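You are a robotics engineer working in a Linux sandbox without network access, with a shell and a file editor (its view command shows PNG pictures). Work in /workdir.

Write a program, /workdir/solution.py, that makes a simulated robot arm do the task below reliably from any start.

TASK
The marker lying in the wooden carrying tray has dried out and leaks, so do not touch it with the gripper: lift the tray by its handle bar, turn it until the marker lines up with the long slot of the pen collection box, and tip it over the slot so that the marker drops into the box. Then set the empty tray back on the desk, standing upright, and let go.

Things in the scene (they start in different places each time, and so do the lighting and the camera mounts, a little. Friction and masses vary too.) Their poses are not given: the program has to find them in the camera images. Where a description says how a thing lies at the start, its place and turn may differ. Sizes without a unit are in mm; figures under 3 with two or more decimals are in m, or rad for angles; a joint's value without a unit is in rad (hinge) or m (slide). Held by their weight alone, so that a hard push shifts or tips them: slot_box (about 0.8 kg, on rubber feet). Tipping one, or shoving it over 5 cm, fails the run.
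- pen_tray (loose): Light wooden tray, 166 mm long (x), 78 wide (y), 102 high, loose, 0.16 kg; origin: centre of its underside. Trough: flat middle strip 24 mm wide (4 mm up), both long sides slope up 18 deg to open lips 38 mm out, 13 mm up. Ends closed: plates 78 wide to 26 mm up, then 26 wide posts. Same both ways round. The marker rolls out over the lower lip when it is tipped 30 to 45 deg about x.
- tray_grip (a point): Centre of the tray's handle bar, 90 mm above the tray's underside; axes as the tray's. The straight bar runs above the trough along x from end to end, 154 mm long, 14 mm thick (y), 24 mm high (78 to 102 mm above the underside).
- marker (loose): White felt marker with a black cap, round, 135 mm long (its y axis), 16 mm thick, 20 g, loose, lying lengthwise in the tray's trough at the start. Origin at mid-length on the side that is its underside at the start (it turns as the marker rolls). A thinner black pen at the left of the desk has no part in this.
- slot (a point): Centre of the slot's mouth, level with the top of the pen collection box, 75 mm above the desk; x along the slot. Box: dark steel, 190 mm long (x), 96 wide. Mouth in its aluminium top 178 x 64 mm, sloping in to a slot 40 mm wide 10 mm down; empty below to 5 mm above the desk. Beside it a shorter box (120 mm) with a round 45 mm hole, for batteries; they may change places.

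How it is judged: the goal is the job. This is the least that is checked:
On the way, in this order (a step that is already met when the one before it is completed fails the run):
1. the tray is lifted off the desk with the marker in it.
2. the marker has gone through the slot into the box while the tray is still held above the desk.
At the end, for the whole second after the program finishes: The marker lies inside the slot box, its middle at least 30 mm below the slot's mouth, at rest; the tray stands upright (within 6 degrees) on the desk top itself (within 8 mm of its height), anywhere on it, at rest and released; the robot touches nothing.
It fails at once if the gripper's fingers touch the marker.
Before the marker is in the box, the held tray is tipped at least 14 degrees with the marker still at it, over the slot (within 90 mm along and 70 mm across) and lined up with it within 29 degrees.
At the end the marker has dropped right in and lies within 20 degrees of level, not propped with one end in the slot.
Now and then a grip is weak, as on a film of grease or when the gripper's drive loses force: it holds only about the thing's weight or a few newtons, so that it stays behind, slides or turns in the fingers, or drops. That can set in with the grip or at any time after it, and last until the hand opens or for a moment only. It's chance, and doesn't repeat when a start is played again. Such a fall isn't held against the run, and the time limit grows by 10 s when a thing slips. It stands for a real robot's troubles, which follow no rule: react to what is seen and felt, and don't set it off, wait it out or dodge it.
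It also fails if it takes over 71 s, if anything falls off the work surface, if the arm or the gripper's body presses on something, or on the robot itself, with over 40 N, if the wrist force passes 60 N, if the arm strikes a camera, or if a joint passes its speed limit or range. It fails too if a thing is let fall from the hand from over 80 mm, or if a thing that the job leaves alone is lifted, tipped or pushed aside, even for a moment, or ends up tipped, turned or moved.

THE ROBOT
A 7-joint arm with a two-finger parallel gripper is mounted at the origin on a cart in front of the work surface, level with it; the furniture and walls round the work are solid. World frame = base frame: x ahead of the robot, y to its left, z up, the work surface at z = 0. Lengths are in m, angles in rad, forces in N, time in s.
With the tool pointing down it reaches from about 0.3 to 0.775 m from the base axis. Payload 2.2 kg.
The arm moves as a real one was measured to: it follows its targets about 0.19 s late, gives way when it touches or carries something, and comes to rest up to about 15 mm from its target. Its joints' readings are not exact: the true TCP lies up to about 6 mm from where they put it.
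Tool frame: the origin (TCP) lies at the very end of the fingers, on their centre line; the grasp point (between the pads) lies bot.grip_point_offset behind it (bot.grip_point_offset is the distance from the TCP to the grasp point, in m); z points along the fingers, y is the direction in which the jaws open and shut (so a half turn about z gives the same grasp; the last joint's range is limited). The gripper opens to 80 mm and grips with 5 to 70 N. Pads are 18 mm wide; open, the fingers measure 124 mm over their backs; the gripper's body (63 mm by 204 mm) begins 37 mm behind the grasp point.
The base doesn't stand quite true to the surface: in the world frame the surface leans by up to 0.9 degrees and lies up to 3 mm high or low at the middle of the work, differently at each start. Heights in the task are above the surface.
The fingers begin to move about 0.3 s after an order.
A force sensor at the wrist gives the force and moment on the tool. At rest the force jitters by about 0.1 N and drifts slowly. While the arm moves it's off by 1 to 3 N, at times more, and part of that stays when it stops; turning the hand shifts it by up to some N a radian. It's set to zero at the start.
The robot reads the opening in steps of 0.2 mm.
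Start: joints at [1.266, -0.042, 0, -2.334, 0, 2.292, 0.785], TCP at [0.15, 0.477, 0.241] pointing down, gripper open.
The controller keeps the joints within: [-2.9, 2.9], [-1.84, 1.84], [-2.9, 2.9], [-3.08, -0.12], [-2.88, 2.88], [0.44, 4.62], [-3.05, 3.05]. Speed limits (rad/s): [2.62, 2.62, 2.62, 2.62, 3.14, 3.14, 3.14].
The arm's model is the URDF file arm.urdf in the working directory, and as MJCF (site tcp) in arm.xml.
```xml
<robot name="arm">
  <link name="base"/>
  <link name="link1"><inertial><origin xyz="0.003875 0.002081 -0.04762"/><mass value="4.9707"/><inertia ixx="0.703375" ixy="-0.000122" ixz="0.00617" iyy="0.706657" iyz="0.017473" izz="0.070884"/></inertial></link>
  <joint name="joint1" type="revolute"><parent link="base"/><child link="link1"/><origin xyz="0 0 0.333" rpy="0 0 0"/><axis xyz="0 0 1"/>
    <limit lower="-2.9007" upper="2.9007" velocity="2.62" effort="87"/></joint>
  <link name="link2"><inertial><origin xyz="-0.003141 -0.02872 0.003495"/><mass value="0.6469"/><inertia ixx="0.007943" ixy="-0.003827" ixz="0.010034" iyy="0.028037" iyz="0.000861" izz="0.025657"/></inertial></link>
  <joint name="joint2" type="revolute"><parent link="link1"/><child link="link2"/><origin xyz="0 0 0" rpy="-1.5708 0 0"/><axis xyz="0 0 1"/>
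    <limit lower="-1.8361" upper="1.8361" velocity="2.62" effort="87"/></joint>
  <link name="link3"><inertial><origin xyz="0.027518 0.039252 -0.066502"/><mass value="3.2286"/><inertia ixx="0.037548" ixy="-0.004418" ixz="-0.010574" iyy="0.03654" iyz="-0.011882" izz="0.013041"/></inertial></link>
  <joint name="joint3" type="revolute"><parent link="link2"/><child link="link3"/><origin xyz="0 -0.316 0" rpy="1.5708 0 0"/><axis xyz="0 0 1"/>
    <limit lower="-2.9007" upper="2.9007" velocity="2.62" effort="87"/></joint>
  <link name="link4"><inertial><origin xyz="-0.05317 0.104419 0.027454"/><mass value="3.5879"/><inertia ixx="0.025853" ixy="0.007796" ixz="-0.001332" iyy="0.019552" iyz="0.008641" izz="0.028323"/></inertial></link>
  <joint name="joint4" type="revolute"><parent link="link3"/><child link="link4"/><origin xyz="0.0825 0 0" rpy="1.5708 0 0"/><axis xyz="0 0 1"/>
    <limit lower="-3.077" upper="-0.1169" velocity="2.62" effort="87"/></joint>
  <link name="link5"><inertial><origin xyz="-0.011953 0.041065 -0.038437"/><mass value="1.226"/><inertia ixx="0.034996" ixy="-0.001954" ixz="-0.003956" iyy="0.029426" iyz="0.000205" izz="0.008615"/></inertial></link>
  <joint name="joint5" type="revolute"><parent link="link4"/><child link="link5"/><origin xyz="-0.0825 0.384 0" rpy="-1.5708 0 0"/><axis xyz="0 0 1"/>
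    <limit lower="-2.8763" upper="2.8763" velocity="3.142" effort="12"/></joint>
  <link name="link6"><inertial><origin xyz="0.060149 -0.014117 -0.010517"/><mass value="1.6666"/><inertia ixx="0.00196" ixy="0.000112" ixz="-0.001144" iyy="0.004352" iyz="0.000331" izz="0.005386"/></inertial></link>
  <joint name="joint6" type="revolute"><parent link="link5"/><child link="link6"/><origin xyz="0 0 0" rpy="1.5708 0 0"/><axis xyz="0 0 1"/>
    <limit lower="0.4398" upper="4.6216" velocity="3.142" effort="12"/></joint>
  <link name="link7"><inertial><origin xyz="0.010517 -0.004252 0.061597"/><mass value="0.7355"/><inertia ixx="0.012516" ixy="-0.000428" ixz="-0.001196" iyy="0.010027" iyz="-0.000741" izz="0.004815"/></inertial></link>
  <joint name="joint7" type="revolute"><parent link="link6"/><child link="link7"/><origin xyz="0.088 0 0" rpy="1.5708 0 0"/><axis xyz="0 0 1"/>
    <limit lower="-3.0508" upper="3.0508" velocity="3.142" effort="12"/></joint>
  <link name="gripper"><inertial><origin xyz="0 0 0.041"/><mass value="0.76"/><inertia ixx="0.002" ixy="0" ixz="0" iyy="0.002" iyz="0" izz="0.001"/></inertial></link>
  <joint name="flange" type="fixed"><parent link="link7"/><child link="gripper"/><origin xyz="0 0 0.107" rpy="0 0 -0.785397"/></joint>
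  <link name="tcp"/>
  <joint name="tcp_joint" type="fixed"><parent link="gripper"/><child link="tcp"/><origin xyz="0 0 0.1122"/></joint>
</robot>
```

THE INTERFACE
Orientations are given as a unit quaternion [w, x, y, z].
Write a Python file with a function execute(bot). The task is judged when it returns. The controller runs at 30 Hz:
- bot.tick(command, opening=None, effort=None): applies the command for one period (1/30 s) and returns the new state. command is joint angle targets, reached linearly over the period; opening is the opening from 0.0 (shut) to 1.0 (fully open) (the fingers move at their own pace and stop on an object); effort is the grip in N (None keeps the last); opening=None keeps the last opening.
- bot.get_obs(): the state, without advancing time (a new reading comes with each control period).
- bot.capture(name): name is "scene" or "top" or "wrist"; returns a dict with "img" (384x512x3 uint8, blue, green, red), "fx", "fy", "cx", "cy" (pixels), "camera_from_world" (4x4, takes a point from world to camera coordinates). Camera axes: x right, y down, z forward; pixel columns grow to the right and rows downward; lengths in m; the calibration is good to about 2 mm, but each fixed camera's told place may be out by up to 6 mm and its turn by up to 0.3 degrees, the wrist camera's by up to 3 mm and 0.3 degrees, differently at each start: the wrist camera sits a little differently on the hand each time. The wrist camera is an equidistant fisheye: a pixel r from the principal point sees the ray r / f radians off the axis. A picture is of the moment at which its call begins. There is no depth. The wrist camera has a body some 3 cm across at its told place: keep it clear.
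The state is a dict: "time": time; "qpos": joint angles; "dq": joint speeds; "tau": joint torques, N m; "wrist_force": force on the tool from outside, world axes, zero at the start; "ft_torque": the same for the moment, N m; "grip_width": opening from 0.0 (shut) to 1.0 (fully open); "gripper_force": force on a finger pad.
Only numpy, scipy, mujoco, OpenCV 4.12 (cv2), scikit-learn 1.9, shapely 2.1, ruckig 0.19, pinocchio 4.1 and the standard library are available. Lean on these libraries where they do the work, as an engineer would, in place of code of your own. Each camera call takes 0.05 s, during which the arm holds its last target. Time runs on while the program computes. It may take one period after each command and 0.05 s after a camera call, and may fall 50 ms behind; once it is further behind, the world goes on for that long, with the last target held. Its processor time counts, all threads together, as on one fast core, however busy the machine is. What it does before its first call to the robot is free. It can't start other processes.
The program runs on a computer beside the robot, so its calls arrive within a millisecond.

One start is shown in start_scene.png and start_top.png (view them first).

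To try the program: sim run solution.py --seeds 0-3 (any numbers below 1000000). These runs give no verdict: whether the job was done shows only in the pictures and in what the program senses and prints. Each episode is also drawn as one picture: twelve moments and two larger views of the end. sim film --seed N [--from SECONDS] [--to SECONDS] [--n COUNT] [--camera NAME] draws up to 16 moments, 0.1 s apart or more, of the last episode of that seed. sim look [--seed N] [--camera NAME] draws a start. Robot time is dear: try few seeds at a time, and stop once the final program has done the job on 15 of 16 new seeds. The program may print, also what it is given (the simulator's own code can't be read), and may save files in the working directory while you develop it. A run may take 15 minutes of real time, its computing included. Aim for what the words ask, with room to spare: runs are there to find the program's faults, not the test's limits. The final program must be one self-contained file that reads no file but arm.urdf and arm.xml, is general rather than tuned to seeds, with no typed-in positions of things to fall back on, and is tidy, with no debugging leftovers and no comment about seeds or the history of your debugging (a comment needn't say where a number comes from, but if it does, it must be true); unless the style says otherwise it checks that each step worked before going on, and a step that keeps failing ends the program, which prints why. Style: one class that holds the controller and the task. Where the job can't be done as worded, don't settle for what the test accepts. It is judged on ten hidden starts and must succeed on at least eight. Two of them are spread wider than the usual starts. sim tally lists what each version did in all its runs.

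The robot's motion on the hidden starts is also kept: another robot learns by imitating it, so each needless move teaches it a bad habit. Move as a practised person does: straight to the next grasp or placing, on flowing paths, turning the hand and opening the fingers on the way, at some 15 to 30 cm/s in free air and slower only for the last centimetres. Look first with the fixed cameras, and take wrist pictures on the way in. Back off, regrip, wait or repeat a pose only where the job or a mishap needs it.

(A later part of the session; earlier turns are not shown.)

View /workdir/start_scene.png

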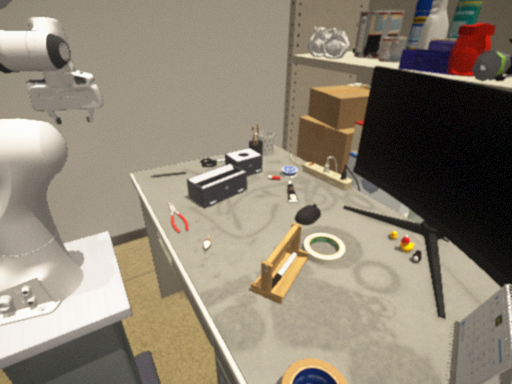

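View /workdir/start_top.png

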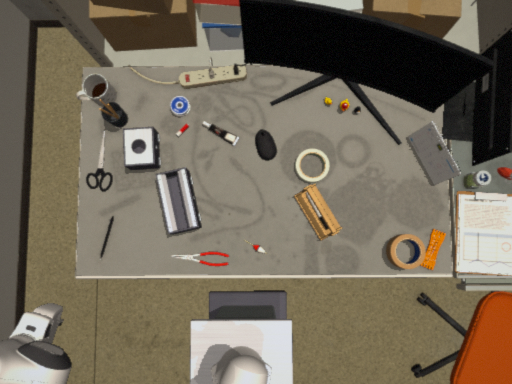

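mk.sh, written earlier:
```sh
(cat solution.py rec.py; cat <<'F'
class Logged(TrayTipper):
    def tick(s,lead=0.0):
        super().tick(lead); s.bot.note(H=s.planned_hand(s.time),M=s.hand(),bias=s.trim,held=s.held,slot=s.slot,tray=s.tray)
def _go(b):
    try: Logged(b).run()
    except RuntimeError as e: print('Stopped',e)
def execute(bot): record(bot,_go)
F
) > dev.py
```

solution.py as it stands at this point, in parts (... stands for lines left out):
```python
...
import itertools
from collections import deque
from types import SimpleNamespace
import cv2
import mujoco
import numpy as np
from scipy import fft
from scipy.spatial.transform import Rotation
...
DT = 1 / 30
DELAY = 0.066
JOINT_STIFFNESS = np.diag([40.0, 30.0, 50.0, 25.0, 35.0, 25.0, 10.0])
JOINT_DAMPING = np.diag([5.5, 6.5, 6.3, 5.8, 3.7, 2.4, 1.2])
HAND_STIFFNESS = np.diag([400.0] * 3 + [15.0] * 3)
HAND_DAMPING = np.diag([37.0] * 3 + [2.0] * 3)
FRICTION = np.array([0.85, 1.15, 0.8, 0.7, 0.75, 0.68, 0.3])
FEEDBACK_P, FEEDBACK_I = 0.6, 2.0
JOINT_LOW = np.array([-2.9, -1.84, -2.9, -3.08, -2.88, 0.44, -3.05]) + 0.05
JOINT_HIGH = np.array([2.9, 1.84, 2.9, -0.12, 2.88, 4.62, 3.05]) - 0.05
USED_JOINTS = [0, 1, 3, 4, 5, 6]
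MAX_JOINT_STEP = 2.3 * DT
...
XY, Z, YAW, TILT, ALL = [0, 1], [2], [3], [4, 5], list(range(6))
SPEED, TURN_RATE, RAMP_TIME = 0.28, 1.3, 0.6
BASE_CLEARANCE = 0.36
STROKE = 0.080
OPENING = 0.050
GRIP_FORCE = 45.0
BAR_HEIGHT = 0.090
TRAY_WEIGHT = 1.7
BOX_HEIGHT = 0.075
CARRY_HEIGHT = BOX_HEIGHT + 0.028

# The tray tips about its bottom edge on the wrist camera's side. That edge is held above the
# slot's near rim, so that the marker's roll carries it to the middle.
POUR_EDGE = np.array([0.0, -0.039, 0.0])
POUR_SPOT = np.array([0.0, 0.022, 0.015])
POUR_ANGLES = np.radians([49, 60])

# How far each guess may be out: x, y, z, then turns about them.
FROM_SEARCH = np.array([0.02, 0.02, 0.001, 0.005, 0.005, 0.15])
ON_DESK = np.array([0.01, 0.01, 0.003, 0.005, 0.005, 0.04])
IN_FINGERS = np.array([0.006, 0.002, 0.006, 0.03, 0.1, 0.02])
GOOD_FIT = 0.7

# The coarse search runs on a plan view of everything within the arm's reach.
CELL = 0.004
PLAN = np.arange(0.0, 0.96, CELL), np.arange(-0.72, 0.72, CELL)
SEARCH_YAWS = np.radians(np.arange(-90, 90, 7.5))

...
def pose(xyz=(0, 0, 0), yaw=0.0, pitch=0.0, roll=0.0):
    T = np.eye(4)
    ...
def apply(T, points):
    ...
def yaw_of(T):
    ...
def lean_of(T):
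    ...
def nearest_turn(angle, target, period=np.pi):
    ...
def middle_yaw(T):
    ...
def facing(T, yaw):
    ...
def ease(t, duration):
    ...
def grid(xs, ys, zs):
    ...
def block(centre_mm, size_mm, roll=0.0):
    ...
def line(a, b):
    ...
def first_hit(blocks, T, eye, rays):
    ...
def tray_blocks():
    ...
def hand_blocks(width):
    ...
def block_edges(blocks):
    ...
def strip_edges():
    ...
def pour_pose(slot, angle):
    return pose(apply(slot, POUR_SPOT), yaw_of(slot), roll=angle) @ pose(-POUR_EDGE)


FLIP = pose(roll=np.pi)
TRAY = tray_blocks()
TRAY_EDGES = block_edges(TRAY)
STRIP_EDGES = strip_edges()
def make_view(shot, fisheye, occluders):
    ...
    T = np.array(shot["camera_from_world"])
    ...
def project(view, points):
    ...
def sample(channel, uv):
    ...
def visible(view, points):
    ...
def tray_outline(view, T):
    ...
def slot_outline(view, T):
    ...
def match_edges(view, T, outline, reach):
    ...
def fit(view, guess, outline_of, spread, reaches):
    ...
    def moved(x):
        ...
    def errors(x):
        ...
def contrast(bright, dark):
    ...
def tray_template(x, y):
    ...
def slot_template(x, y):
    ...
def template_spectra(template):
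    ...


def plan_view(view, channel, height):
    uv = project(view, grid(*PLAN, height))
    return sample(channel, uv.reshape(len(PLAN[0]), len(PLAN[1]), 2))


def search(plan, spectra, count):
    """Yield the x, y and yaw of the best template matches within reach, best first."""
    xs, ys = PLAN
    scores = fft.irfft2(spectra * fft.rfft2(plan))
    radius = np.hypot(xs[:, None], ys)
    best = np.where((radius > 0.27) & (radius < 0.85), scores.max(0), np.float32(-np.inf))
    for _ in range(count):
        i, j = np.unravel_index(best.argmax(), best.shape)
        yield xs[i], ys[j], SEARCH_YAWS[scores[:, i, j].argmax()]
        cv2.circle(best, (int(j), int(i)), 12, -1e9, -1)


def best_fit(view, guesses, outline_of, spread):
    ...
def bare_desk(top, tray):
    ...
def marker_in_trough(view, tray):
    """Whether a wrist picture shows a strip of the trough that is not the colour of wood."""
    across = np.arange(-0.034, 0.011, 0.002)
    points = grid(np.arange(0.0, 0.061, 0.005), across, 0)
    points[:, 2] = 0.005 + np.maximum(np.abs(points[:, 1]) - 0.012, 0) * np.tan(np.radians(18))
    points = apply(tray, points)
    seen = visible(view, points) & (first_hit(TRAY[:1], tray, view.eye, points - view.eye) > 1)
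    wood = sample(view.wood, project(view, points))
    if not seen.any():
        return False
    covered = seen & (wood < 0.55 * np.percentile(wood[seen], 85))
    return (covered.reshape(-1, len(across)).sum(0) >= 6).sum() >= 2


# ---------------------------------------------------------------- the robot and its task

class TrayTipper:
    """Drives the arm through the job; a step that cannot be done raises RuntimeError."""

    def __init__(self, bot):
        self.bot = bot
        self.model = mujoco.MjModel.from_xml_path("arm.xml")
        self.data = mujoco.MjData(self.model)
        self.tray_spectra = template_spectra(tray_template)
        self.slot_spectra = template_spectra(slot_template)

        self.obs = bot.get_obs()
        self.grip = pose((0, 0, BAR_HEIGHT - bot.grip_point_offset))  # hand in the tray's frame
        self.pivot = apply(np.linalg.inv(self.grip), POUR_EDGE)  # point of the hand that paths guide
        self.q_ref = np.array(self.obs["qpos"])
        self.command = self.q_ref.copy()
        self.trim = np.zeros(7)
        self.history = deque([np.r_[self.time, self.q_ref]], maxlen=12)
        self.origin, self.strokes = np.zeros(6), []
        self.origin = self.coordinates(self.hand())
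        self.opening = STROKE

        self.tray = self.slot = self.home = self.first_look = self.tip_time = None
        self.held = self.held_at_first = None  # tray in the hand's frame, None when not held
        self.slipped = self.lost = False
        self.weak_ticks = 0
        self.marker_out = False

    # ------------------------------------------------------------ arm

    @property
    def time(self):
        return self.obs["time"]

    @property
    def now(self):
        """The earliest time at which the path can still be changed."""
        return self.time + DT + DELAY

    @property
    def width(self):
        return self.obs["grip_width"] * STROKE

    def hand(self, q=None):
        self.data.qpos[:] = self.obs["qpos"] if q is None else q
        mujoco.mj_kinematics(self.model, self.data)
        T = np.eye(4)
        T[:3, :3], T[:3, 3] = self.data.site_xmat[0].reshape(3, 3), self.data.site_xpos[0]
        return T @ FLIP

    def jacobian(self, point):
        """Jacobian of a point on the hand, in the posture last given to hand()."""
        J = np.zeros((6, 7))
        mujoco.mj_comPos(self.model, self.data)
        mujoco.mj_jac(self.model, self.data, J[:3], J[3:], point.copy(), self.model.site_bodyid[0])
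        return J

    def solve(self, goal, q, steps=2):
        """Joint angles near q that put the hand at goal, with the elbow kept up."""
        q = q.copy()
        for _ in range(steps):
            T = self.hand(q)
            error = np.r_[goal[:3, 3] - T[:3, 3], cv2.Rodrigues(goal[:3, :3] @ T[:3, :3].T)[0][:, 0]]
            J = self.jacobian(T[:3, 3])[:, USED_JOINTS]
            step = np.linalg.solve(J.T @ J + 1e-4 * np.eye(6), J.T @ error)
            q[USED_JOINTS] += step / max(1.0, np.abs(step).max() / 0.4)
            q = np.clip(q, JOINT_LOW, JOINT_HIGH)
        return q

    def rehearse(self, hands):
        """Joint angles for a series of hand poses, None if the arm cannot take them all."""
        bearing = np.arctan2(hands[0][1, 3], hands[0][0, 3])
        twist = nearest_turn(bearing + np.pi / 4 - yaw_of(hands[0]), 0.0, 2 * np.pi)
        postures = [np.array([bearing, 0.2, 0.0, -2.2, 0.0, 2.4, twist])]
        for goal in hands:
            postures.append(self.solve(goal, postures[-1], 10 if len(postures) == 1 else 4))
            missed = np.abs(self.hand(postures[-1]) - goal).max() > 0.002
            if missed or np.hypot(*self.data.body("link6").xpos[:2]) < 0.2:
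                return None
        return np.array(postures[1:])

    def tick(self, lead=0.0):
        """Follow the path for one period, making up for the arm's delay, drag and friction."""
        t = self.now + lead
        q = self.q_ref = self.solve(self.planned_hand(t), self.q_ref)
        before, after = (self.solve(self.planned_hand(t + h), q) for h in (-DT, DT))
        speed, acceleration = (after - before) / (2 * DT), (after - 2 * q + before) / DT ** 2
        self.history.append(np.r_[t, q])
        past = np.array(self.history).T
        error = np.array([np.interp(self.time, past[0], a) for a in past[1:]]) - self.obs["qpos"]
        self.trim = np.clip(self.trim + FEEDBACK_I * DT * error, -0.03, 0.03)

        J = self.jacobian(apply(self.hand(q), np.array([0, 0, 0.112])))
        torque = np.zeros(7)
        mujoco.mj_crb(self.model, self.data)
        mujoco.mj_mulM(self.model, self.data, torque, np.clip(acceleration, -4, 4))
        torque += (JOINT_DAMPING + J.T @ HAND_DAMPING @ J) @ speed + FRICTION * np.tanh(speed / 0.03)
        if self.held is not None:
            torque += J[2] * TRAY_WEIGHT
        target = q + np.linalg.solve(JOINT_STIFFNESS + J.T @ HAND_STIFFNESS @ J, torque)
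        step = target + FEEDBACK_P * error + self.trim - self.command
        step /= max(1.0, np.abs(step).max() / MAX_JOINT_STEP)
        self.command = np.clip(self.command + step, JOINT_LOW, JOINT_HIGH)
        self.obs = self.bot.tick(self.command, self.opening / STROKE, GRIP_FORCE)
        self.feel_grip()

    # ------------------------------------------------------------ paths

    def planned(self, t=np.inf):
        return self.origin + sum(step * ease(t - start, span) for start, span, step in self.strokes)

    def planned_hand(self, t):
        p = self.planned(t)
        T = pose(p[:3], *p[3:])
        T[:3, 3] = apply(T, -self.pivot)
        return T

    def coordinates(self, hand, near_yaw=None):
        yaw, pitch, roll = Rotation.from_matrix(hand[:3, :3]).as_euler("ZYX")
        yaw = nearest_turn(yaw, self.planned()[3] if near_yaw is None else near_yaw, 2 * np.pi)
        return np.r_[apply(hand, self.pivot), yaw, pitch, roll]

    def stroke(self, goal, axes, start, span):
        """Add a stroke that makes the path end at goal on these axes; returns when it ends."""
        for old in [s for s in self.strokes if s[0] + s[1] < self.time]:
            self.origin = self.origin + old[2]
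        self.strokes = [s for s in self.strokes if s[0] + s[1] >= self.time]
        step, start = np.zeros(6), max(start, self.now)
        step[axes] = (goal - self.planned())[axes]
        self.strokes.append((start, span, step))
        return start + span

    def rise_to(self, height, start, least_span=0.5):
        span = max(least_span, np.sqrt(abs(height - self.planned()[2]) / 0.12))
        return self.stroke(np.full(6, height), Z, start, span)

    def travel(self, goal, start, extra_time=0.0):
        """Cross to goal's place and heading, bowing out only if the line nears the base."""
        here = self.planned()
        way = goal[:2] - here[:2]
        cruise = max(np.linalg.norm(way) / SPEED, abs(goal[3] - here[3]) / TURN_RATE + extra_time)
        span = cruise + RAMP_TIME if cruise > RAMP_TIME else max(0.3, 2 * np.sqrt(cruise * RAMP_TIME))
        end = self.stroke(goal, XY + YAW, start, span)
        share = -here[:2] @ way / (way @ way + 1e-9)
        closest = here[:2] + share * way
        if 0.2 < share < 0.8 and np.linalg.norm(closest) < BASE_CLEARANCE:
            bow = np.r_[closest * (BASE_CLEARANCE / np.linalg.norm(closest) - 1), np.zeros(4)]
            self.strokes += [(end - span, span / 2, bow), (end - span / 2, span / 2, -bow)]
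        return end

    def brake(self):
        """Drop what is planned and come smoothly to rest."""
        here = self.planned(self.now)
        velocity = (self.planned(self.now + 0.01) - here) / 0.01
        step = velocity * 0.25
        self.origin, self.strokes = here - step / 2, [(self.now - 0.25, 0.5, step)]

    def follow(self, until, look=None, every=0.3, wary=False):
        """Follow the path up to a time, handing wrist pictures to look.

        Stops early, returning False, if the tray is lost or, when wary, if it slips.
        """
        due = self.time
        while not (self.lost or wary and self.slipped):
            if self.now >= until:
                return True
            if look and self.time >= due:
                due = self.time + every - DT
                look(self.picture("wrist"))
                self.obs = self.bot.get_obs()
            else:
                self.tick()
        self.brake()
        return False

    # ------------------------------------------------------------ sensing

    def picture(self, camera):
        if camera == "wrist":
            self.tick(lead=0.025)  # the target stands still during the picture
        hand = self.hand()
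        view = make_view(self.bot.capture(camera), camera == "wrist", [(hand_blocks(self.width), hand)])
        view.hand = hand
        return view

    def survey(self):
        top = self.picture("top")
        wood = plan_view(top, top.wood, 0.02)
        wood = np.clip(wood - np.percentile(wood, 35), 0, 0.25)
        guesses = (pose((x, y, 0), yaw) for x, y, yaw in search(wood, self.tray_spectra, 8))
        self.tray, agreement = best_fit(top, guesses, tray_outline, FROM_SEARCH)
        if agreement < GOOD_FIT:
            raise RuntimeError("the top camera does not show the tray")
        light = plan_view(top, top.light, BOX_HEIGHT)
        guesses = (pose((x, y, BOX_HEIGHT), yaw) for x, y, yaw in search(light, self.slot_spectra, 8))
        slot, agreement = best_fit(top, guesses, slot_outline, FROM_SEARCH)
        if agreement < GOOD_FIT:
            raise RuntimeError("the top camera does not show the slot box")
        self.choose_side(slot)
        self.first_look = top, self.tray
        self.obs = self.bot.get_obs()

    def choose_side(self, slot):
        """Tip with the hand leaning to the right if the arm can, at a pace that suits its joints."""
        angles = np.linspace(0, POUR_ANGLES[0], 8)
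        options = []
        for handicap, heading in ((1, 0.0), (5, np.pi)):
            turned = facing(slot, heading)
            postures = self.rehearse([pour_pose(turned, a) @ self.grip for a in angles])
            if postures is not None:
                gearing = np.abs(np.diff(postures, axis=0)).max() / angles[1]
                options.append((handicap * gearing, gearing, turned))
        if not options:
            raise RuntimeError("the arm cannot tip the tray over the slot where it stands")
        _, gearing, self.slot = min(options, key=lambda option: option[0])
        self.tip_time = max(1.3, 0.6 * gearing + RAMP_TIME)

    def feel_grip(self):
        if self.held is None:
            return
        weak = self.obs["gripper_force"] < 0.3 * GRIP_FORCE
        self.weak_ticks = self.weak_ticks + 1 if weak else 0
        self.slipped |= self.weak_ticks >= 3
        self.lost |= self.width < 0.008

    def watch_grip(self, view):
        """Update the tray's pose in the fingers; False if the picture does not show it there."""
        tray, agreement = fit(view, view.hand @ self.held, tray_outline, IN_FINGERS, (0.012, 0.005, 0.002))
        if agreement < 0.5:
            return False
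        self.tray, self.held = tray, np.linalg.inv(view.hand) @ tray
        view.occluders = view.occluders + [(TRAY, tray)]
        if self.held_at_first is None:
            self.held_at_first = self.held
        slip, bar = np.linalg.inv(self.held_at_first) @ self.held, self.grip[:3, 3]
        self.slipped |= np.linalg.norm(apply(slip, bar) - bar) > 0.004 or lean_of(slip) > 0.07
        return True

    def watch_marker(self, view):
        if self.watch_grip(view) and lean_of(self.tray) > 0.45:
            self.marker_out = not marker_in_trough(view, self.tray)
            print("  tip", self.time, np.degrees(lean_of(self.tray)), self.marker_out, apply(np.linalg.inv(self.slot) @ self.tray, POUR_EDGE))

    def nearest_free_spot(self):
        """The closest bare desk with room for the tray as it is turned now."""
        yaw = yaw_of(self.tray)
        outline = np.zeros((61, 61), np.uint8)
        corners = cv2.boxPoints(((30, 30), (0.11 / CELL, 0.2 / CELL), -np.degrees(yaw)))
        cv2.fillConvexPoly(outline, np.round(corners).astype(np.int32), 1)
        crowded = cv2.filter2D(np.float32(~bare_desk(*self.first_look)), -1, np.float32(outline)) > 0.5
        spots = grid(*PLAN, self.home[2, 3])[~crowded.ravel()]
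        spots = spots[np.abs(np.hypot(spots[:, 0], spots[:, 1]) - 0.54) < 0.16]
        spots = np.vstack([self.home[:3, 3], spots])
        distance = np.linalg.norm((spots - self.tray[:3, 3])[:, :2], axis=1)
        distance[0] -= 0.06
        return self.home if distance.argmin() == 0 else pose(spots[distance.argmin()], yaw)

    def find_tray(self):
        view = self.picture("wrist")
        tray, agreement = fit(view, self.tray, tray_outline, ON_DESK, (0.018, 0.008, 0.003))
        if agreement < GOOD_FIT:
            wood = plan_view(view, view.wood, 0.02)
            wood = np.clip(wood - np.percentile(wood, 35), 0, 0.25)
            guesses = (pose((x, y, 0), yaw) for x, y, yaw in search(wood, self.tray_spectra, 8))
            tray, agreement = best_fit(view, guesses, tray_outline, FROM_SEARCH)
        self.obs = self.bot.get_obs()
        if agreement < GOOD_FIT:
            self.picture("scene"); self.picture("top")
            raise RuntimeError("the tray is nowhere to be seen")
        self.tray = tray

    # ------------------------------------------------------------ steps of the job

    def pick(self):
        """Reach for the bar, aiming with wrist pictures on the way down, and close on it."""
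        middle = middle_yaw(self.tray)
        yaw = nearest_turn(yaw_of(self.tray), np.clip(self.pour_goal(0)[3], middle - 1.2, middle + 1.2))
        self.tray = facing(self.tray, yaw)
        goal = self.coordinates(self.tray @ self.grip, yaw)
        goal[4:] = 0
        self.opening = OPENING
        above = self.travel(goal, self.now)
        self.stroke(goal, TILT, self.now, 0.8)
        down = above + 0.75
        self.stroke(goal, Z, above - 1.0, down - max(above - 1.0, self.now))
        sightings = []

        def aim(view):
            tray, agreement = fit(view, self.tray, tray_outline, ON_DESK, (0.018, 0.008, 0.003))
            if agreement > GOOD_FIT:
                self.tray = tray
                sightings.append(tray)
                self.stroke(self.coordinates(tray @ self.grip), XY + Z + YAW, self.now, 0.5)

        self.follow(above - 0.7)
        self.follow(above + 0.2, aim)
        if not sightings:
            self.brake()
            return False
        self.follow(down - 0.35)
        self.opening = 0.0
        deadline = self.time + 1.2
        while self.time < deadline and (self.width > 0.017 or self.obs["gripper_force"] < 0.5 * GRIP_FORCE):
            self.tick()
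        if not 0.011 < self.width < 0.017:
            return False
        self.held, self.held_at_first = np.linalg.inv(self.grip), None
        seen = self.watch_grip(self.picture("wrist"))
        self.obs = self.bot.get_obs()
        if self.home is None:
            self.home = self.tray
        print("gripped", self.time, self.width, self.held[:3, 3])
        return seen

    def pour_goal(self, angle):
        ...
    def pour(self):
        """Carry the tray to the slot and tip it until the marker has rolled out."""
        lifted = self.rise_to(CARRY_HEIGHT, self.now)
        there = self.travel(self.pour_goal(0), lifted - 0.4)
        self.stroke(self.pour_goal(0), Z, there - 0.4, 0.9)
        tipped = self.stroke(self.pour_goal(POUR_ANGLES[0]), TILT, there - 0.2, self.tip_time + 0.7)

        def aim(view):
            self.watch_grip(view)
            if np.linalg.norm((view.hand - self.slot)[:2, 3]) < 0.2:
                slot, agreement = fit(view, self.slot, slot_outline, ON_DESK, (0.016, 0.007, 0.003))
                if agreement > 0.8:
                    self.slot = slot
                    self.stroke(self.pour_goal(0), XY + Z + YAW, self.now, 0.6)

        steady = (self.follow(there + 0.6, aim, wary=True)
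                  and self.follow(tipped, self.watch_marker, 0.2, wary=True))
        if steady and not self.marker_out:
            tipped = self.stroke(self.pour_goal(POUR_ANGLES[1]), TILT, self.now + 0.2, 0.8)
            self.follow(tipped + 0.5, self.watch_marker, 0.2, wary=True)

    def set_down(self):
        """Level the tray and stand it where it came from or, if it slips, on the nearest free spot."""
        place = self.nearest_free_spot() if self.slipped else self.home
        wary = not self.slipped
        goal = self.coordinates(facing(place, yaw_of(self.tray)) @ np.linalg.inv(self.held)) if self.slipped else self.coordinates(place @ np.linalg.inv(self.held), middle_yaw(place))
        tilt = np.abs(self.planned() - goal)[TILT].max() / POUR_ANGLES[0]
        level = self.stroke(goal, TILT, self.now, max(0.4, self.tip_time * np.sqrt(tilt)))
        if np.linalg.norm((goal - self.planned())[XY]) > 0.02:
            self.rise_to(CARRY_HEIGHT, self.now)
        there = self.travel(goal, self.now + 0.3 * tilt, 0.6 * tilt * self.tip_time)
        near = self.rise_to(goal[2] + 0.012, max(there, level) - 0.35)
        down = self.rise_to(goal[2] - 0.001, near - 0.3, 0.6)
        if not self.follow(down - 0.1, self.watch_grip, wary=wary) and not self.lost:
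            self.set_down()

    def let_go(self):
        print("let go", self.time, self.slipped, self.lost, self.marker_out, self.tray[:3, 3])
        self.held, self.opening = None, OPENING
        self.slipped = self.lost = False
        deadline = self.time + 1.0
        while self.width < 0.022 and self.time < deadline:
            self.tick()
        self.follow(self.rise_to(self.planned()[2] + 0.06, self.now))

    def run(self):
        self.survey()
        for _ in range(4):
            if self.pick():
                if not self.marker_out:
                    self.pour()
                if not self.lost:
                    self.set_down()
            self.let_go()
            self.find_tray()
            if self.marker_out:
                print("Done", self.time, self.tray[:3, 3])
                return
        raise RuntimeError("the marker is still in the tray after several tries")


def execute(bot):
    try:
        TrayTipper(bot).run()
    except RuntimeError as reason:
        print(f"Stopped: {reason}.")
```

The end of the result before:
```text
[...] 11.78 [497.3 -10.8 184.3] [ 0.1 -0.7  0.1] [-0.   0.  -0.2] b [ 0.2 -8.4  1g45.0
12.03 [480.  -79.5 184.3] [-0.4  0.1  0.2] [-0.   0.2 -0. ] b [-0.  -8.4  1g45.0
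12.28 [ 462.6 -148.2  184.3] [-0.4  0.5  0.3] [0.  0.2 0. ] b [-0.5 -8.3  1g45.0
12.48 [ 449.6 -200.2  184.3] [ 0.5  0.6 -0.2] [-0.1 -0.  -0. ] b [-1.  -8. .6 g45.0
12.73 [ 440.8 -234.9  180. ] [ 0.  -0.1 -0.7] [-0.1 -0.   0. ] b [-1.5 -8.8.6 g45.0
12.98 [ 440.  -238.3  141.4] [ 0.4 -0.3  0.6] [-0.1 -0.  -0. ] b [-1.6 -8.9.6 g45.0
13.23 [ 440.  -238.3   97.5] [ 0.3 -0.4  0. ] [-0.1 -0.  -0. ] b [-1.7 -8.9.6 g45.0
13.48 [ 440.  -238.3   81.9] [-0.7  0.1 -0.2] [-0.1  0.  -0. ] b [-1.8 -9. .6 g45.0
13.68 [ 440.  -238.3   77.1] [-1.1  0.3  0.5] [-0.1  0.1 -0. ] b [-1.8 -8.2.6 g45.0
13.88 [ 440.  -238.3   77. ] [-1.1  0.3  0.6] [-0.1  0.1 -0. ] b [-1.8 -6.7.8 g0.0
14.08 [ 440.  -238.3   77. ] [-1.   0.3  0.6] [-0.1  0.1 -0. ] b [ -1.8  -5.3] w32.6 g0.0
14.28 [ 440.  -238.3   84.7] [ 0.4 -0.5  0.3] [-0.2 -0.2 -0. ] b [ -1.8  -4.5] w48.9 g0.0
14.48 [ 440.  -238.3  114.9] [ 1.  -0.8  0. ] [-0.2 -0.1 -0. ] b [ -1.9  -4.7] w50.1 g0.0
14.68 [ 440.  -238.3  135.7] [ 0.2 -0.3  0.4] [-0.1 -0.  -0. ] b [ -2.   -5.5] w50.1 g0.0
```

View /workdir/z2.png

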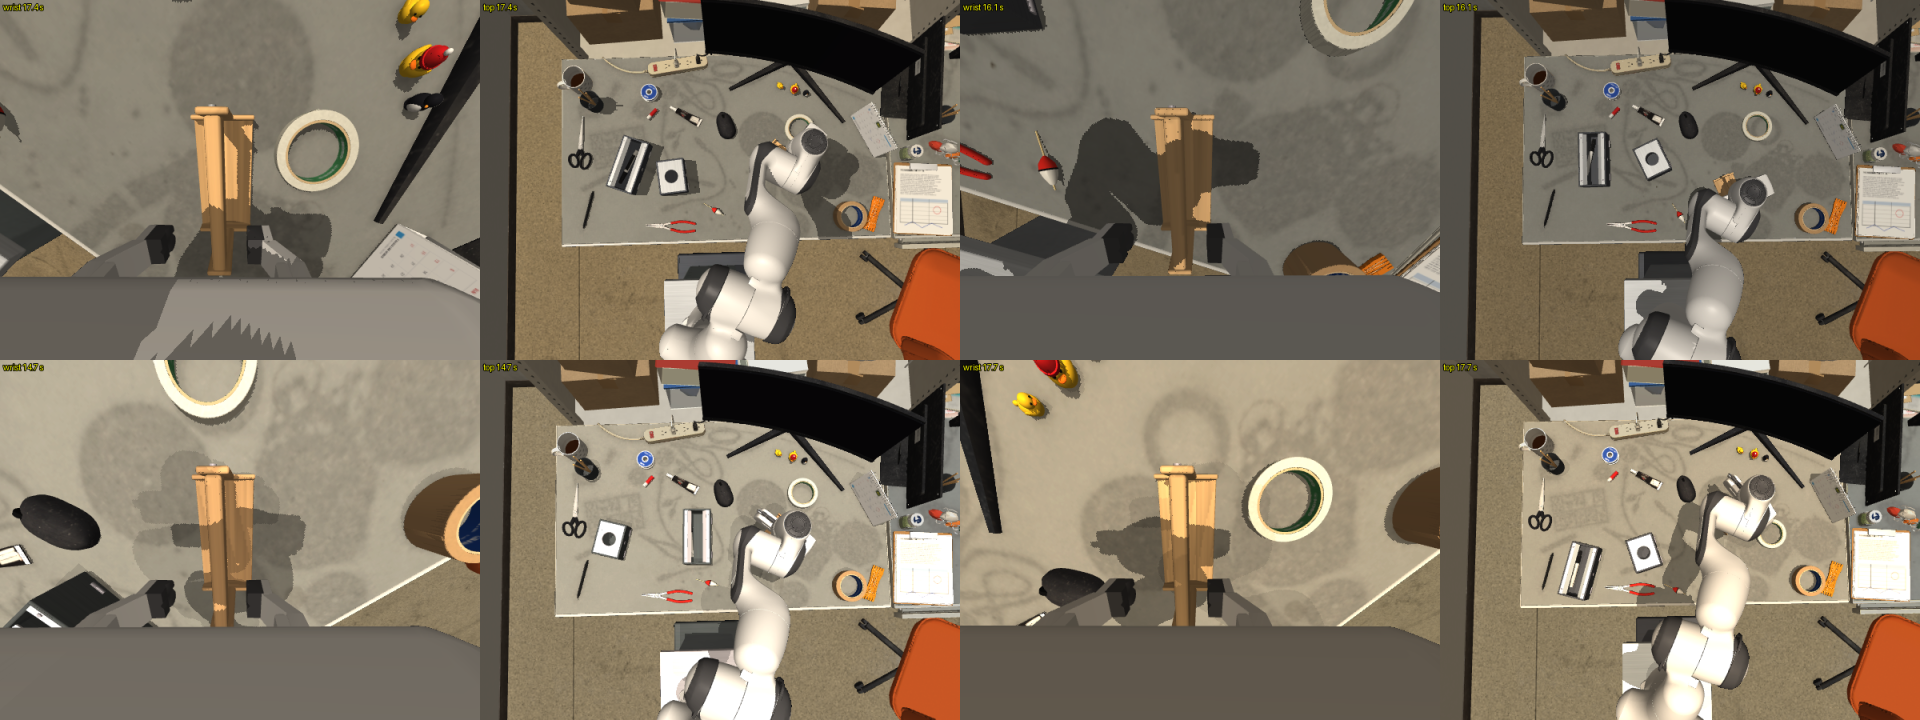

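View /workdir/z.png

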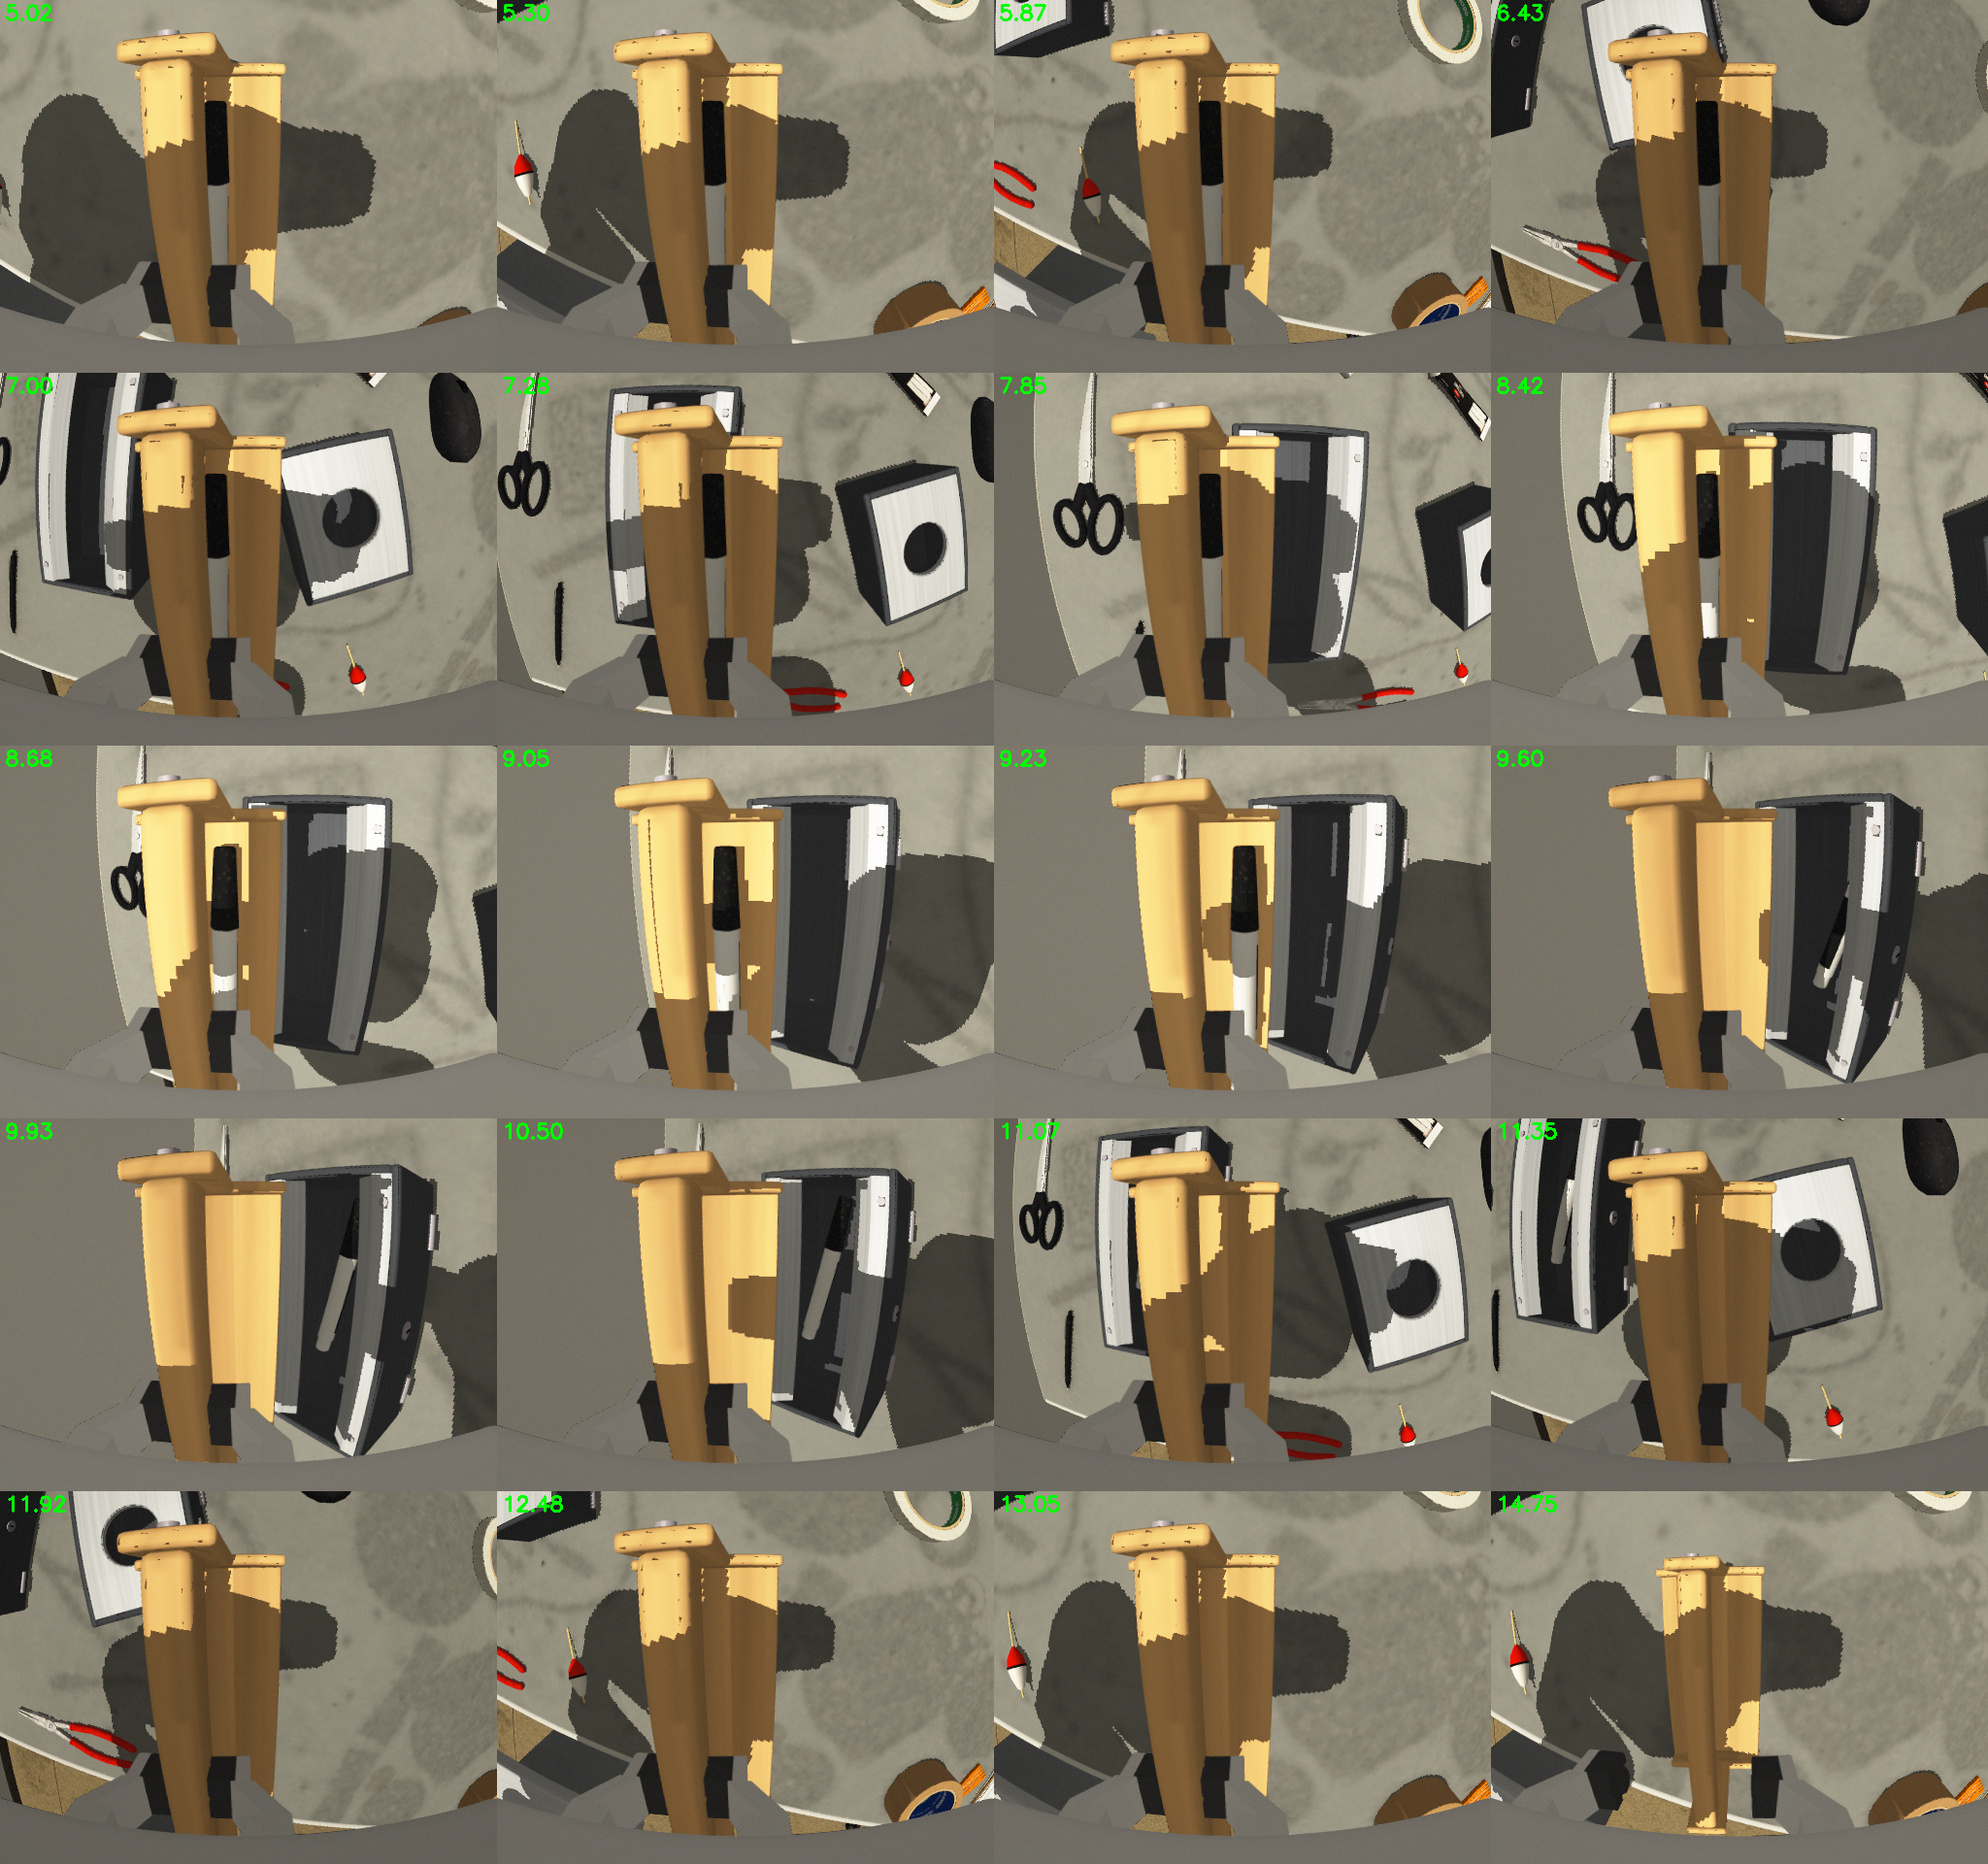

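```bash
cd /workdir; python3 - <<'E'
s=open('solution.py').read()
def rep(a,b):
    global s
    assert s.count(a)==1,(a,s.count(a))
    s=s.replace(a,b)
rep('''# The tray tips about its bottom edge on the wrist camera's side. That edge is held above the
# slot's near rim, so that the marker's roll carries it to the middle.
''','''# The tray tips about its bottom edge on the wrist camera's side. It arrives level above the box;
# as it starts to tip, that edge swings to the slot's rim, and the marker's roll carries it to the
# middle.
''')
rep("POUR_ANGLES =","POUR_SWING, SWING_ANGLE = 0.035, np.radians(27)\nPOUR_ANGLES =")
rep('''    return pose(apply(slot, POUR_SPOT), yaw_of(slot), roll=angle) @ pose(-POUR_EDGE)''','''    """The tray's pose over the slot when it is tipped by angle."""
    edge = POUR_SPOT - (0, POUR_SWING * max(0.0, 1 - angle / SWING_ANGLE), 0)
    return pose(apply(slot, edge), yaw_of(slot), roll=angle) @ pose(-POUR_EDGE)''')
rep("GOOD_FIT = 0.7","ASTRAY = np.array([0.02, 0.02, 0.02, 0.2, 0.2, 0.15])\nGOOD_FIT = 0.7")
rep('''        tipped = self.stroke(self.pour_goal(POUR_ANGLES[0]), TILT, there - 0.2, self.tip_time + 0.7)
''','''        span = self.tip_time + 0.7
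        self.stroke(self.pour_goal(POUR_ANGLES[0]), XY, there - 0.3, 0.6 * span)
        tipped = self.stroke(self.pour_goal(POUR_ANGLES[0]), TILT, there - 0.3, span)
''')
rep("self.stroke(self.pour_goal(0), XY + Z + YAW, self.now, 0.6)","self.stroke(self.pour_goal(POUR_ANGLES[0]), XY + Z + YAW, self.now, 0.5)")
rep("self.follow(there + 0.6, aim, wary=True)","self.follow(tipped - 0.55 * span, aim, wary=True)")
rep('''        if agreement < 0.5:
            return False
''','''        if agreement < 0.5:
            lower = view.hand @ pose((0, 0, -0.008)) @ self.held
            tray, agreement = fit(view, lower, tray_outline, 3 * IN_FINGERS, (0.025, 0.012, 0.005, 0.002))
        self.unseen = 0 if agreement >= 0.5 else self.unseen + 1
        self.slipped |= self.unseen >= 3
        if self.unseen:
            return False
''')
rep("self.weak_ticks = 0\n","self.weak_ticks = self.unseen = 0\n")
a=s.index('    def set_down(');b=s.index('    def run(')
s=s[:a]+'''    def set_down(self):
        """Level the tray and stand it where it came from or, if it slips, on the nearest free spot."""
        hurried = self.slipped
        place = self.nearest_free_spot() if hurried else self.home
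        middle = middle_yaw(place)
        yaw = nearest_turn(yaw_of(place), np.clip(self.planned()[3], middle - 1.2, middle + 1.2))
        place = facing(place, yaw)

        def aim():
            return self.coordinates(place @ np.linalg.inv(self.held), yaw) - (0, 0, 0.001, 0, 0, 0)

        def watch(view):
            self.watch_marker(view)
            if hurried:
                self.stroke(aim(), ALL, self.now, 0.5)

        goal, start = aim(), self.now
        tilt = np.abs(self.planned() - goal)[TILT].max() / POUR_ANGLES[0]
        level = self.stroke(goal, TILT, start, max(0.4, self.tip_time * np.sqrt(tilt)))
        if np.linalg.norm((goal - self.planned())[XY]) > 0.03:
            start = self.rise_to(max(CARRY_HEIGHT, goal[2] + CARRY_HEIGHT), start) - 0.4
        there = self.travel(goal, start + 0.2 * tilt, 0.6 * tilt * self.tip_time)
        near = self.rise_to(goal[2] + 0.013, max(there, level) - 0.35)
        down = self.rise_to(goal[2], near - 0.3, 0.6)
        if not self.follow(down - 0.1, watch, wary=not hurried) and not self.lost:
            self.set_down()

    def let_go(self):
        """Open the fingers and rise clear of the tray."""
        print("let go", self.time, self.slipped, self.lost, self.marker_out, self.tray[:3, 3])
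        dropped = self.lost and self.tray[2, 3] > 0.04
        self.held, self.opening = None, OPENING
        self.slipped = self.lost = False
        deadline = self.time + 1.0
        while self.width < 0.022 and self.time < deadline:
            self.tick()
        goal = self.planned()
        goal[2], goal[TILT] = max(goal[2], self.tray[2, 3] + 0.06), 0
        clear = self.rise_to(max(goal[2], 0.18) if dropped else goal[2], self.now)
        if np.abs(self.planned()[TILT]).max() > 0.05:
            clear = self.stroke(goal, TILT, clear - 0.3, self.tip_time)
        self.follow(clear)

'''+s[b:]
rep('''        self.stroke(goal, Z, above - 1.0, down - max(above - 1.0, self.now))
''','''        start = max(self.now, above - np.interp(self.planned()[2] - goal[2], (0.04, 0.15), (0.1, 1.0)))
        self.stroke(goal, Z, start, down - start)
''')
rep("rise_to(max(CARRY_HEIGHT, goal[2] + CARRY_HEIGHT), start)","rise_to(goal[2] + CARRY_HEIGHT, start)")
a=s.index('    def find_tray(');b=s.index('    # ------------------------------------------------------------ steps')
s=s[:a]+'''    def find_tray(self):
        view = self.picture("wrist")

        def guesses():
            yield self.tray
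            for height in (0.0, BOX_HEIGHT):
                for x, y, yaw in search(wood_plan(view, height), self.tray_spectra, 3):
                    yield pose((x, y, height), yaw)

        tray, agreement = best_fit(view, guesses(), tray_outline, ASTRAY)
        self.obs = self.bot.get_obs()
        print("found", agreement, tray[:3, 3], np.degrees(lean_of(tray)))
        if agreement < GOOD_FIT:
            self.picture("scene"); self.picture("top")
            raise RuntimeError("the tray is nowhere to be seen")
        self.tray = tray

'''+s[b:]
rep('''        wood = plan_view(top, top.wood, 0.02)
        wood = np.clip(wood - np.percentile(wood, 35), 0, 0.25)
        guesses = (pose((x, y, 0), yaw) for x, y, yaw in search(wood, self.tray_spectra, 8))
''','''        guesses = (pose((x, y, 0), yaw) for x, y, yaw in search(wood_plan(top, 0), self.tray_spectra, 8))
''')
rep('''def search(''','''def wood_plan(view, height):
    """Plan view of wood colour for a tray that stands at height, capped so that vivid things gain nothing."""
    wood = plan_view(view, view.wood, height + 0.02)
    return np.clip(wood - np.percentile(wood, 35), 0, 0.25)


def search(''')
rep('''        if self.watch_grip(view) and lean_of(self.tray) > 0.45:''','''        if self.watch_grip(view) and lean_of(self.tray) > 0.35 and not self.marker_out:''')
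open('solution.py','w').write(s)
E
sh mk.sh; OPENBLAS_NUM_THREADS=1 python3 fake.py 2>&1| tail -36 | cut -c1-170 | awk 'NR%4==2'; sim run dev.py --seeds 6-13 | grep -v drawn
```

```text
0.38 -0.05 -0.6 [ 0.37 -0.16  1.3 ] -0.6 1.8 T11.4 [ 7.8  -2.16  0.92  0.21] v [0.89 0.65 0.   0.47 1.72 0.79 2.16] margin 0.19
0.38 0.15 -0.6 [ 0.42 -0.14  0.13] -0.6 2.7 T12.9 [3.83 1.51 0.21 2.68] v [0.79 0.68 0.   0.51 1.45 0.63 1.4 ] margin 0.17
0.38 0.35 -0.6 [ 0.65 -0.2   0.47] -0.6 4.8 T18.3 [4.43 1.25 0.27 3.36] v [0.68 0.74 0.   0.81 1.74 0.45 1.35] margin 0.28
0.52 -0.05 -0.6 [ 0.47 -0.24 -0.56] -0.6 1.7 T10.7 [ 4.17  1.63 -0.38  2.87] v [0.78 0.72 0.   0.5  1.41 0.52 1.08] margin 0.26
0.52 0.15 -0.6 [ 0.44 -0.14 -1.39] -0.6 2.2 T11.9 [ 3.7   1.52 -0.14  2.39] v [0.81 0.62 0.   0.48 1.63 0.58 1.62] margin 0.33
0.52 0.35 -0.6 [ 0.54 -0.32  0.54] -0.6 3.1 T15.9 [4.6  1.36 0.07 3.32] v [0.81 0.75 0.   0.74 1.46 0.6  1.26] margin 0.21
0.66 -0.05 -0.6 [ 0.49 -0.22  1.55] -0.6 1.6 T11.1 [ 4.    1.53 -0.25  2.81] v [0.8  0.69 0.   0.72 1.54 0.59 1.78] margin 0.32
0.66 0.15 -0.6 [ 0.64 -0.38  0.72] -0.6 2.0 T14.0 [4.97 1.16 0.21 3.53] v [0.76 0.86 0.   1.07 1.52 0.72 1.19] margin 0.28
0.66 0.35 -0.6 [ 0.61 -0.27 -0.84] -0.6 2.5 T14.5 [ 4.43  1.29 -0.07  3.26] v [0.74 0.77 0.   0.95 1.31 0.58 1.15] margin 0.33
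seed 6: ran (17.45 s)
  peaks (forces smoothed over 0.04 s; joint_speed as a share of its limit): {'wrist_N': 2.93, 'joint_speed': 0.5}
  printed:
    gripped 5.1333 0.01358310559006211 [ 0.0009 -0.0013 -0.0836]
      tip 9.6833 25.566534342654737 False [0.0006 0.0198 0.0155]
      tip 9.8667 31.254078511482334 False [0.0002 0.0202 0.0148]
      tip 10.05 37.26501868179302 False [-0.0008  0.021   0.0136]
      tip 10.2333 42.605735144222145 True [0.001  0.021  0.0151]
    let go 14.8667 False False True [ 0.5033 -0.3829  0.0107]
    found 0.968 [ 0.5018 -0.382   0.0025] 0.8042737704653188
    Done 16.15 [ 0.5018 -0.382   0.0025]
    log 5b4315
seed 7: ran (12.97 s)
  peaks (forces smoothed over 0.04 s; joint_speed as a share of its limit): {'wrist_N': 4.9, 'joint_speed': 0.65}
  printed:
    gripped 4.3 0.01358310559006211 [ 0.0014  0.0013 -0.0832]
      tip 6.9667 21.282730475186405 False [0.0003 0.0183 0.0141]
      tip 7.15 26.51049673157267 False [0.0006 0.0204 0.013 ]
      tip 7.3333 32.060885613802654 False [0.0002 0.0219 0.0141]
      tip 7.5167 37.53843512464952 False [0.0011 0.0219 0.0153]
      tip 7.7 44.09923701123421 True [0.002  0.0289 0.0132]
    let go 10.3833 True False True [0.6438 0.2159 0.0037]
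    found 0.975609756097561 [0.6436 0.2154 0.0056] 0.453967941761124
    Done 11.6667 [0.6436 0.2154 0.0056]
    log 9f3125
seed 8: ran (15.8 s)
  peaks (forces smoothed over 0.04 s; joint_speed as a share of its limit): {'wrist_N': 2.9, 'joint_speed': 0.48}
  printed:
    gripped 4.4667 0.01358310559006211 [ 0.0009  0.0009 -0.0834]
      tip 8.4833 24.01569438799459 False [-0.0005  0.02    0.0133]
      tip 8.6667 28.575440455198866 False [0.0004 0.0208 0.0137]
      tip 8.85 33.08847947441624 False [0.001  0.0207 0.0137]
      tip 9.2167 42.26596689302756 True [0.0008 0.0217 0.0133]
    let go 13.25 False False True [ 0.3991 -0.1996  0.0038]
    found 0.9761904761904762 [ 0.3976 -0.1995 -0.0004] 0.6690751006759422
    Done 14.5 [ 0.3976 -0.1995 -0.0004]
    log 14f73a
seed 9: ran (16.58 s, 0.07 s of it while the program computed)
  peaks (forces smoothed over 0.04 s; joint_speed as a share of its limit): {'wrist_N': 3.76, 'joint_speed': 0.53}
  printed:
    gripped 5.0 0.01358310559006211 [ 0.0014 -0.0008 -0.0826]
      tip 8.8 20.76390295360946 False [-0.0005  0.0168  0.0144]
      tip 8.9833 24.93928632613742 False [-0.0001  0.02    0.014 ]
      tip 9.1667 29.417595910877708 False [0.0002 0.0207 0.0146]
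      tip 9.35 33.80300575485426 False [0.0016 0.0196 0.0146]
      tip 9.5333 38.0603449061895 False [0.0006 0.0207 0.0137]
      tip 9.7167 42.536278970161625 True [0.0007 0.0212 0.0138]
    let go 13.9667 False False True [ 0.6343 -0.2479 -0.0003]
    found 0.976 [ 0.6333 -0.2488 -0.0014] 1.1280130341686234
    Done 15.2167 [ 0.6333 -0.2488 -0.0014]
    log cfe884
seed 10: ran (15.82 s)
  peaks (forces smoothed over 0.04 s; joint_speed as a share of its limit): {'wrist_N': 3.87, 'joint_speed': 0.49}
  printed:
    gripped 5.1333 0.01358310559006211 [ 0.0017  0.0025 -0.0829]
      tip 8.8333 24.225707910816553 False [0.0007 0.0194 0.0129]
      tip 9.0167 29.65163561933091 False [0.0008 0.0213 0.0143]
      tip 9.2 35.07842699314601 False [0.001  0.0212 0.0147]
      tip 9.3833 40.392124593369026 True [-0.0005  0.0208  0.0131]
    let go 13.2333 False False True [ 0.4967 -0.3582  0.0058]
    found 0.968 [ 0.4951 -0.358  -0.0026] 1.0650351503719202
    Done 14.5167 [ 0.4951 -0.358  -0.0026]
    log 0e759e
seed 11: ran (15.27 s)
  peaks (forces smoothed over 0.04 s; joint_speed as a share of its limit): {'wrist_N': 2.98, 'joint_speed': 0.64}
  printed:
    gripped 4.9333 0.01358310559006211 [ 0.0012 -0.0009 -0.0823]
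      tip 8.1 24.372502335300144 False [0.0008 0.0192 0.0148]
      tip 8.2833 30.0572665519455 False [0.0003 0.0213 0.0149]
      tip 8.4667 35.59496266249794 False [0.0006 0.0214 0.0144]
      tip 8.65 41.57516780753586 False [0.0007 0.0223 0.0149]
      tip 8.8333 46.139186191050136 True [0.0009 0.022  0.0155]
    let go 12.6833 False False True [ 0.474  -0.3258  0.0017]
    found 0.968503937007874 [ 0.4732 -0.3266 -0.0038] 1.0607721388427087
    Done 13.9667 [ 0.4732 -0.3266 -0.0038]
    log a572af
seed 12: ran (14.17 s)
  peaks (forces smoothed over 0.04 s; joint_speed as a share of its limit): {'wrist_N': 3.95, 'joint_speed': 0.58}
  printed:
    gripped 4.4333 0.01358310559006211 [ 0.0007  0.0008 -0.0829]
      tip 7.2833 24.936798670666207 False [0.0007 0.0199 0.0149]
      tip 7.4667 30.60234226366326 False [0.0006 0.0208 0.014 ]
      tip 7.65 36.32002356640297 False [0.0006 0.0206 0.0136]
      tip 7.8333 41.87097768008133 False [0.0009 0.0202 0.0147]
      tip 8.0167 46.29745808209755 True [0.001  0.0212 0.0154]
    let go 11.5833 False False True [ 0.5733 -0.1491  0.0094]
    found 0.968 [ 0.5728 -0.1493  0.0022] 0.9405407639608684
    Done 12.8667 [ 0.5728 -0.1493  0.0022]
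    log d31331
seed 13: ran (15.7 s)
  peaks (forces smoothed over 0.04 s; joint_speed as a share of its limit): {'wrist_N': 3.79, 'joint_speed': 0.43}
  printed:
    gripped 5.1667 0.01358310559006211 [ 0.0012 -0.0007 -0.0828]
      tip 8.6833 20.333278423391913 False [0.0009 0.0172 0.0153]
      tip 8.8667 26.198388353490692 False [0.0013 0.0197 0.0133]
      tip 9.05 32.29431359318725 False [0.0009 0.0205 0.0144]
      tip 9.2333 38.28492577695496 False [0.001  0.0206 0.0157]
      tip 9.4167 44.46889663689797 True [0.0006 0.024  0.0155]
    let go 13.1167 False False True [ 0.6464 -0.2925  0.0068]
    found 0.984375 [ 0.6451 -0.2933 -0.0016] 0.6632847541388479
    Done 14.4 [ 0.6451 -0.2933 -0.0016]
    log 0de5ec
8 run
```

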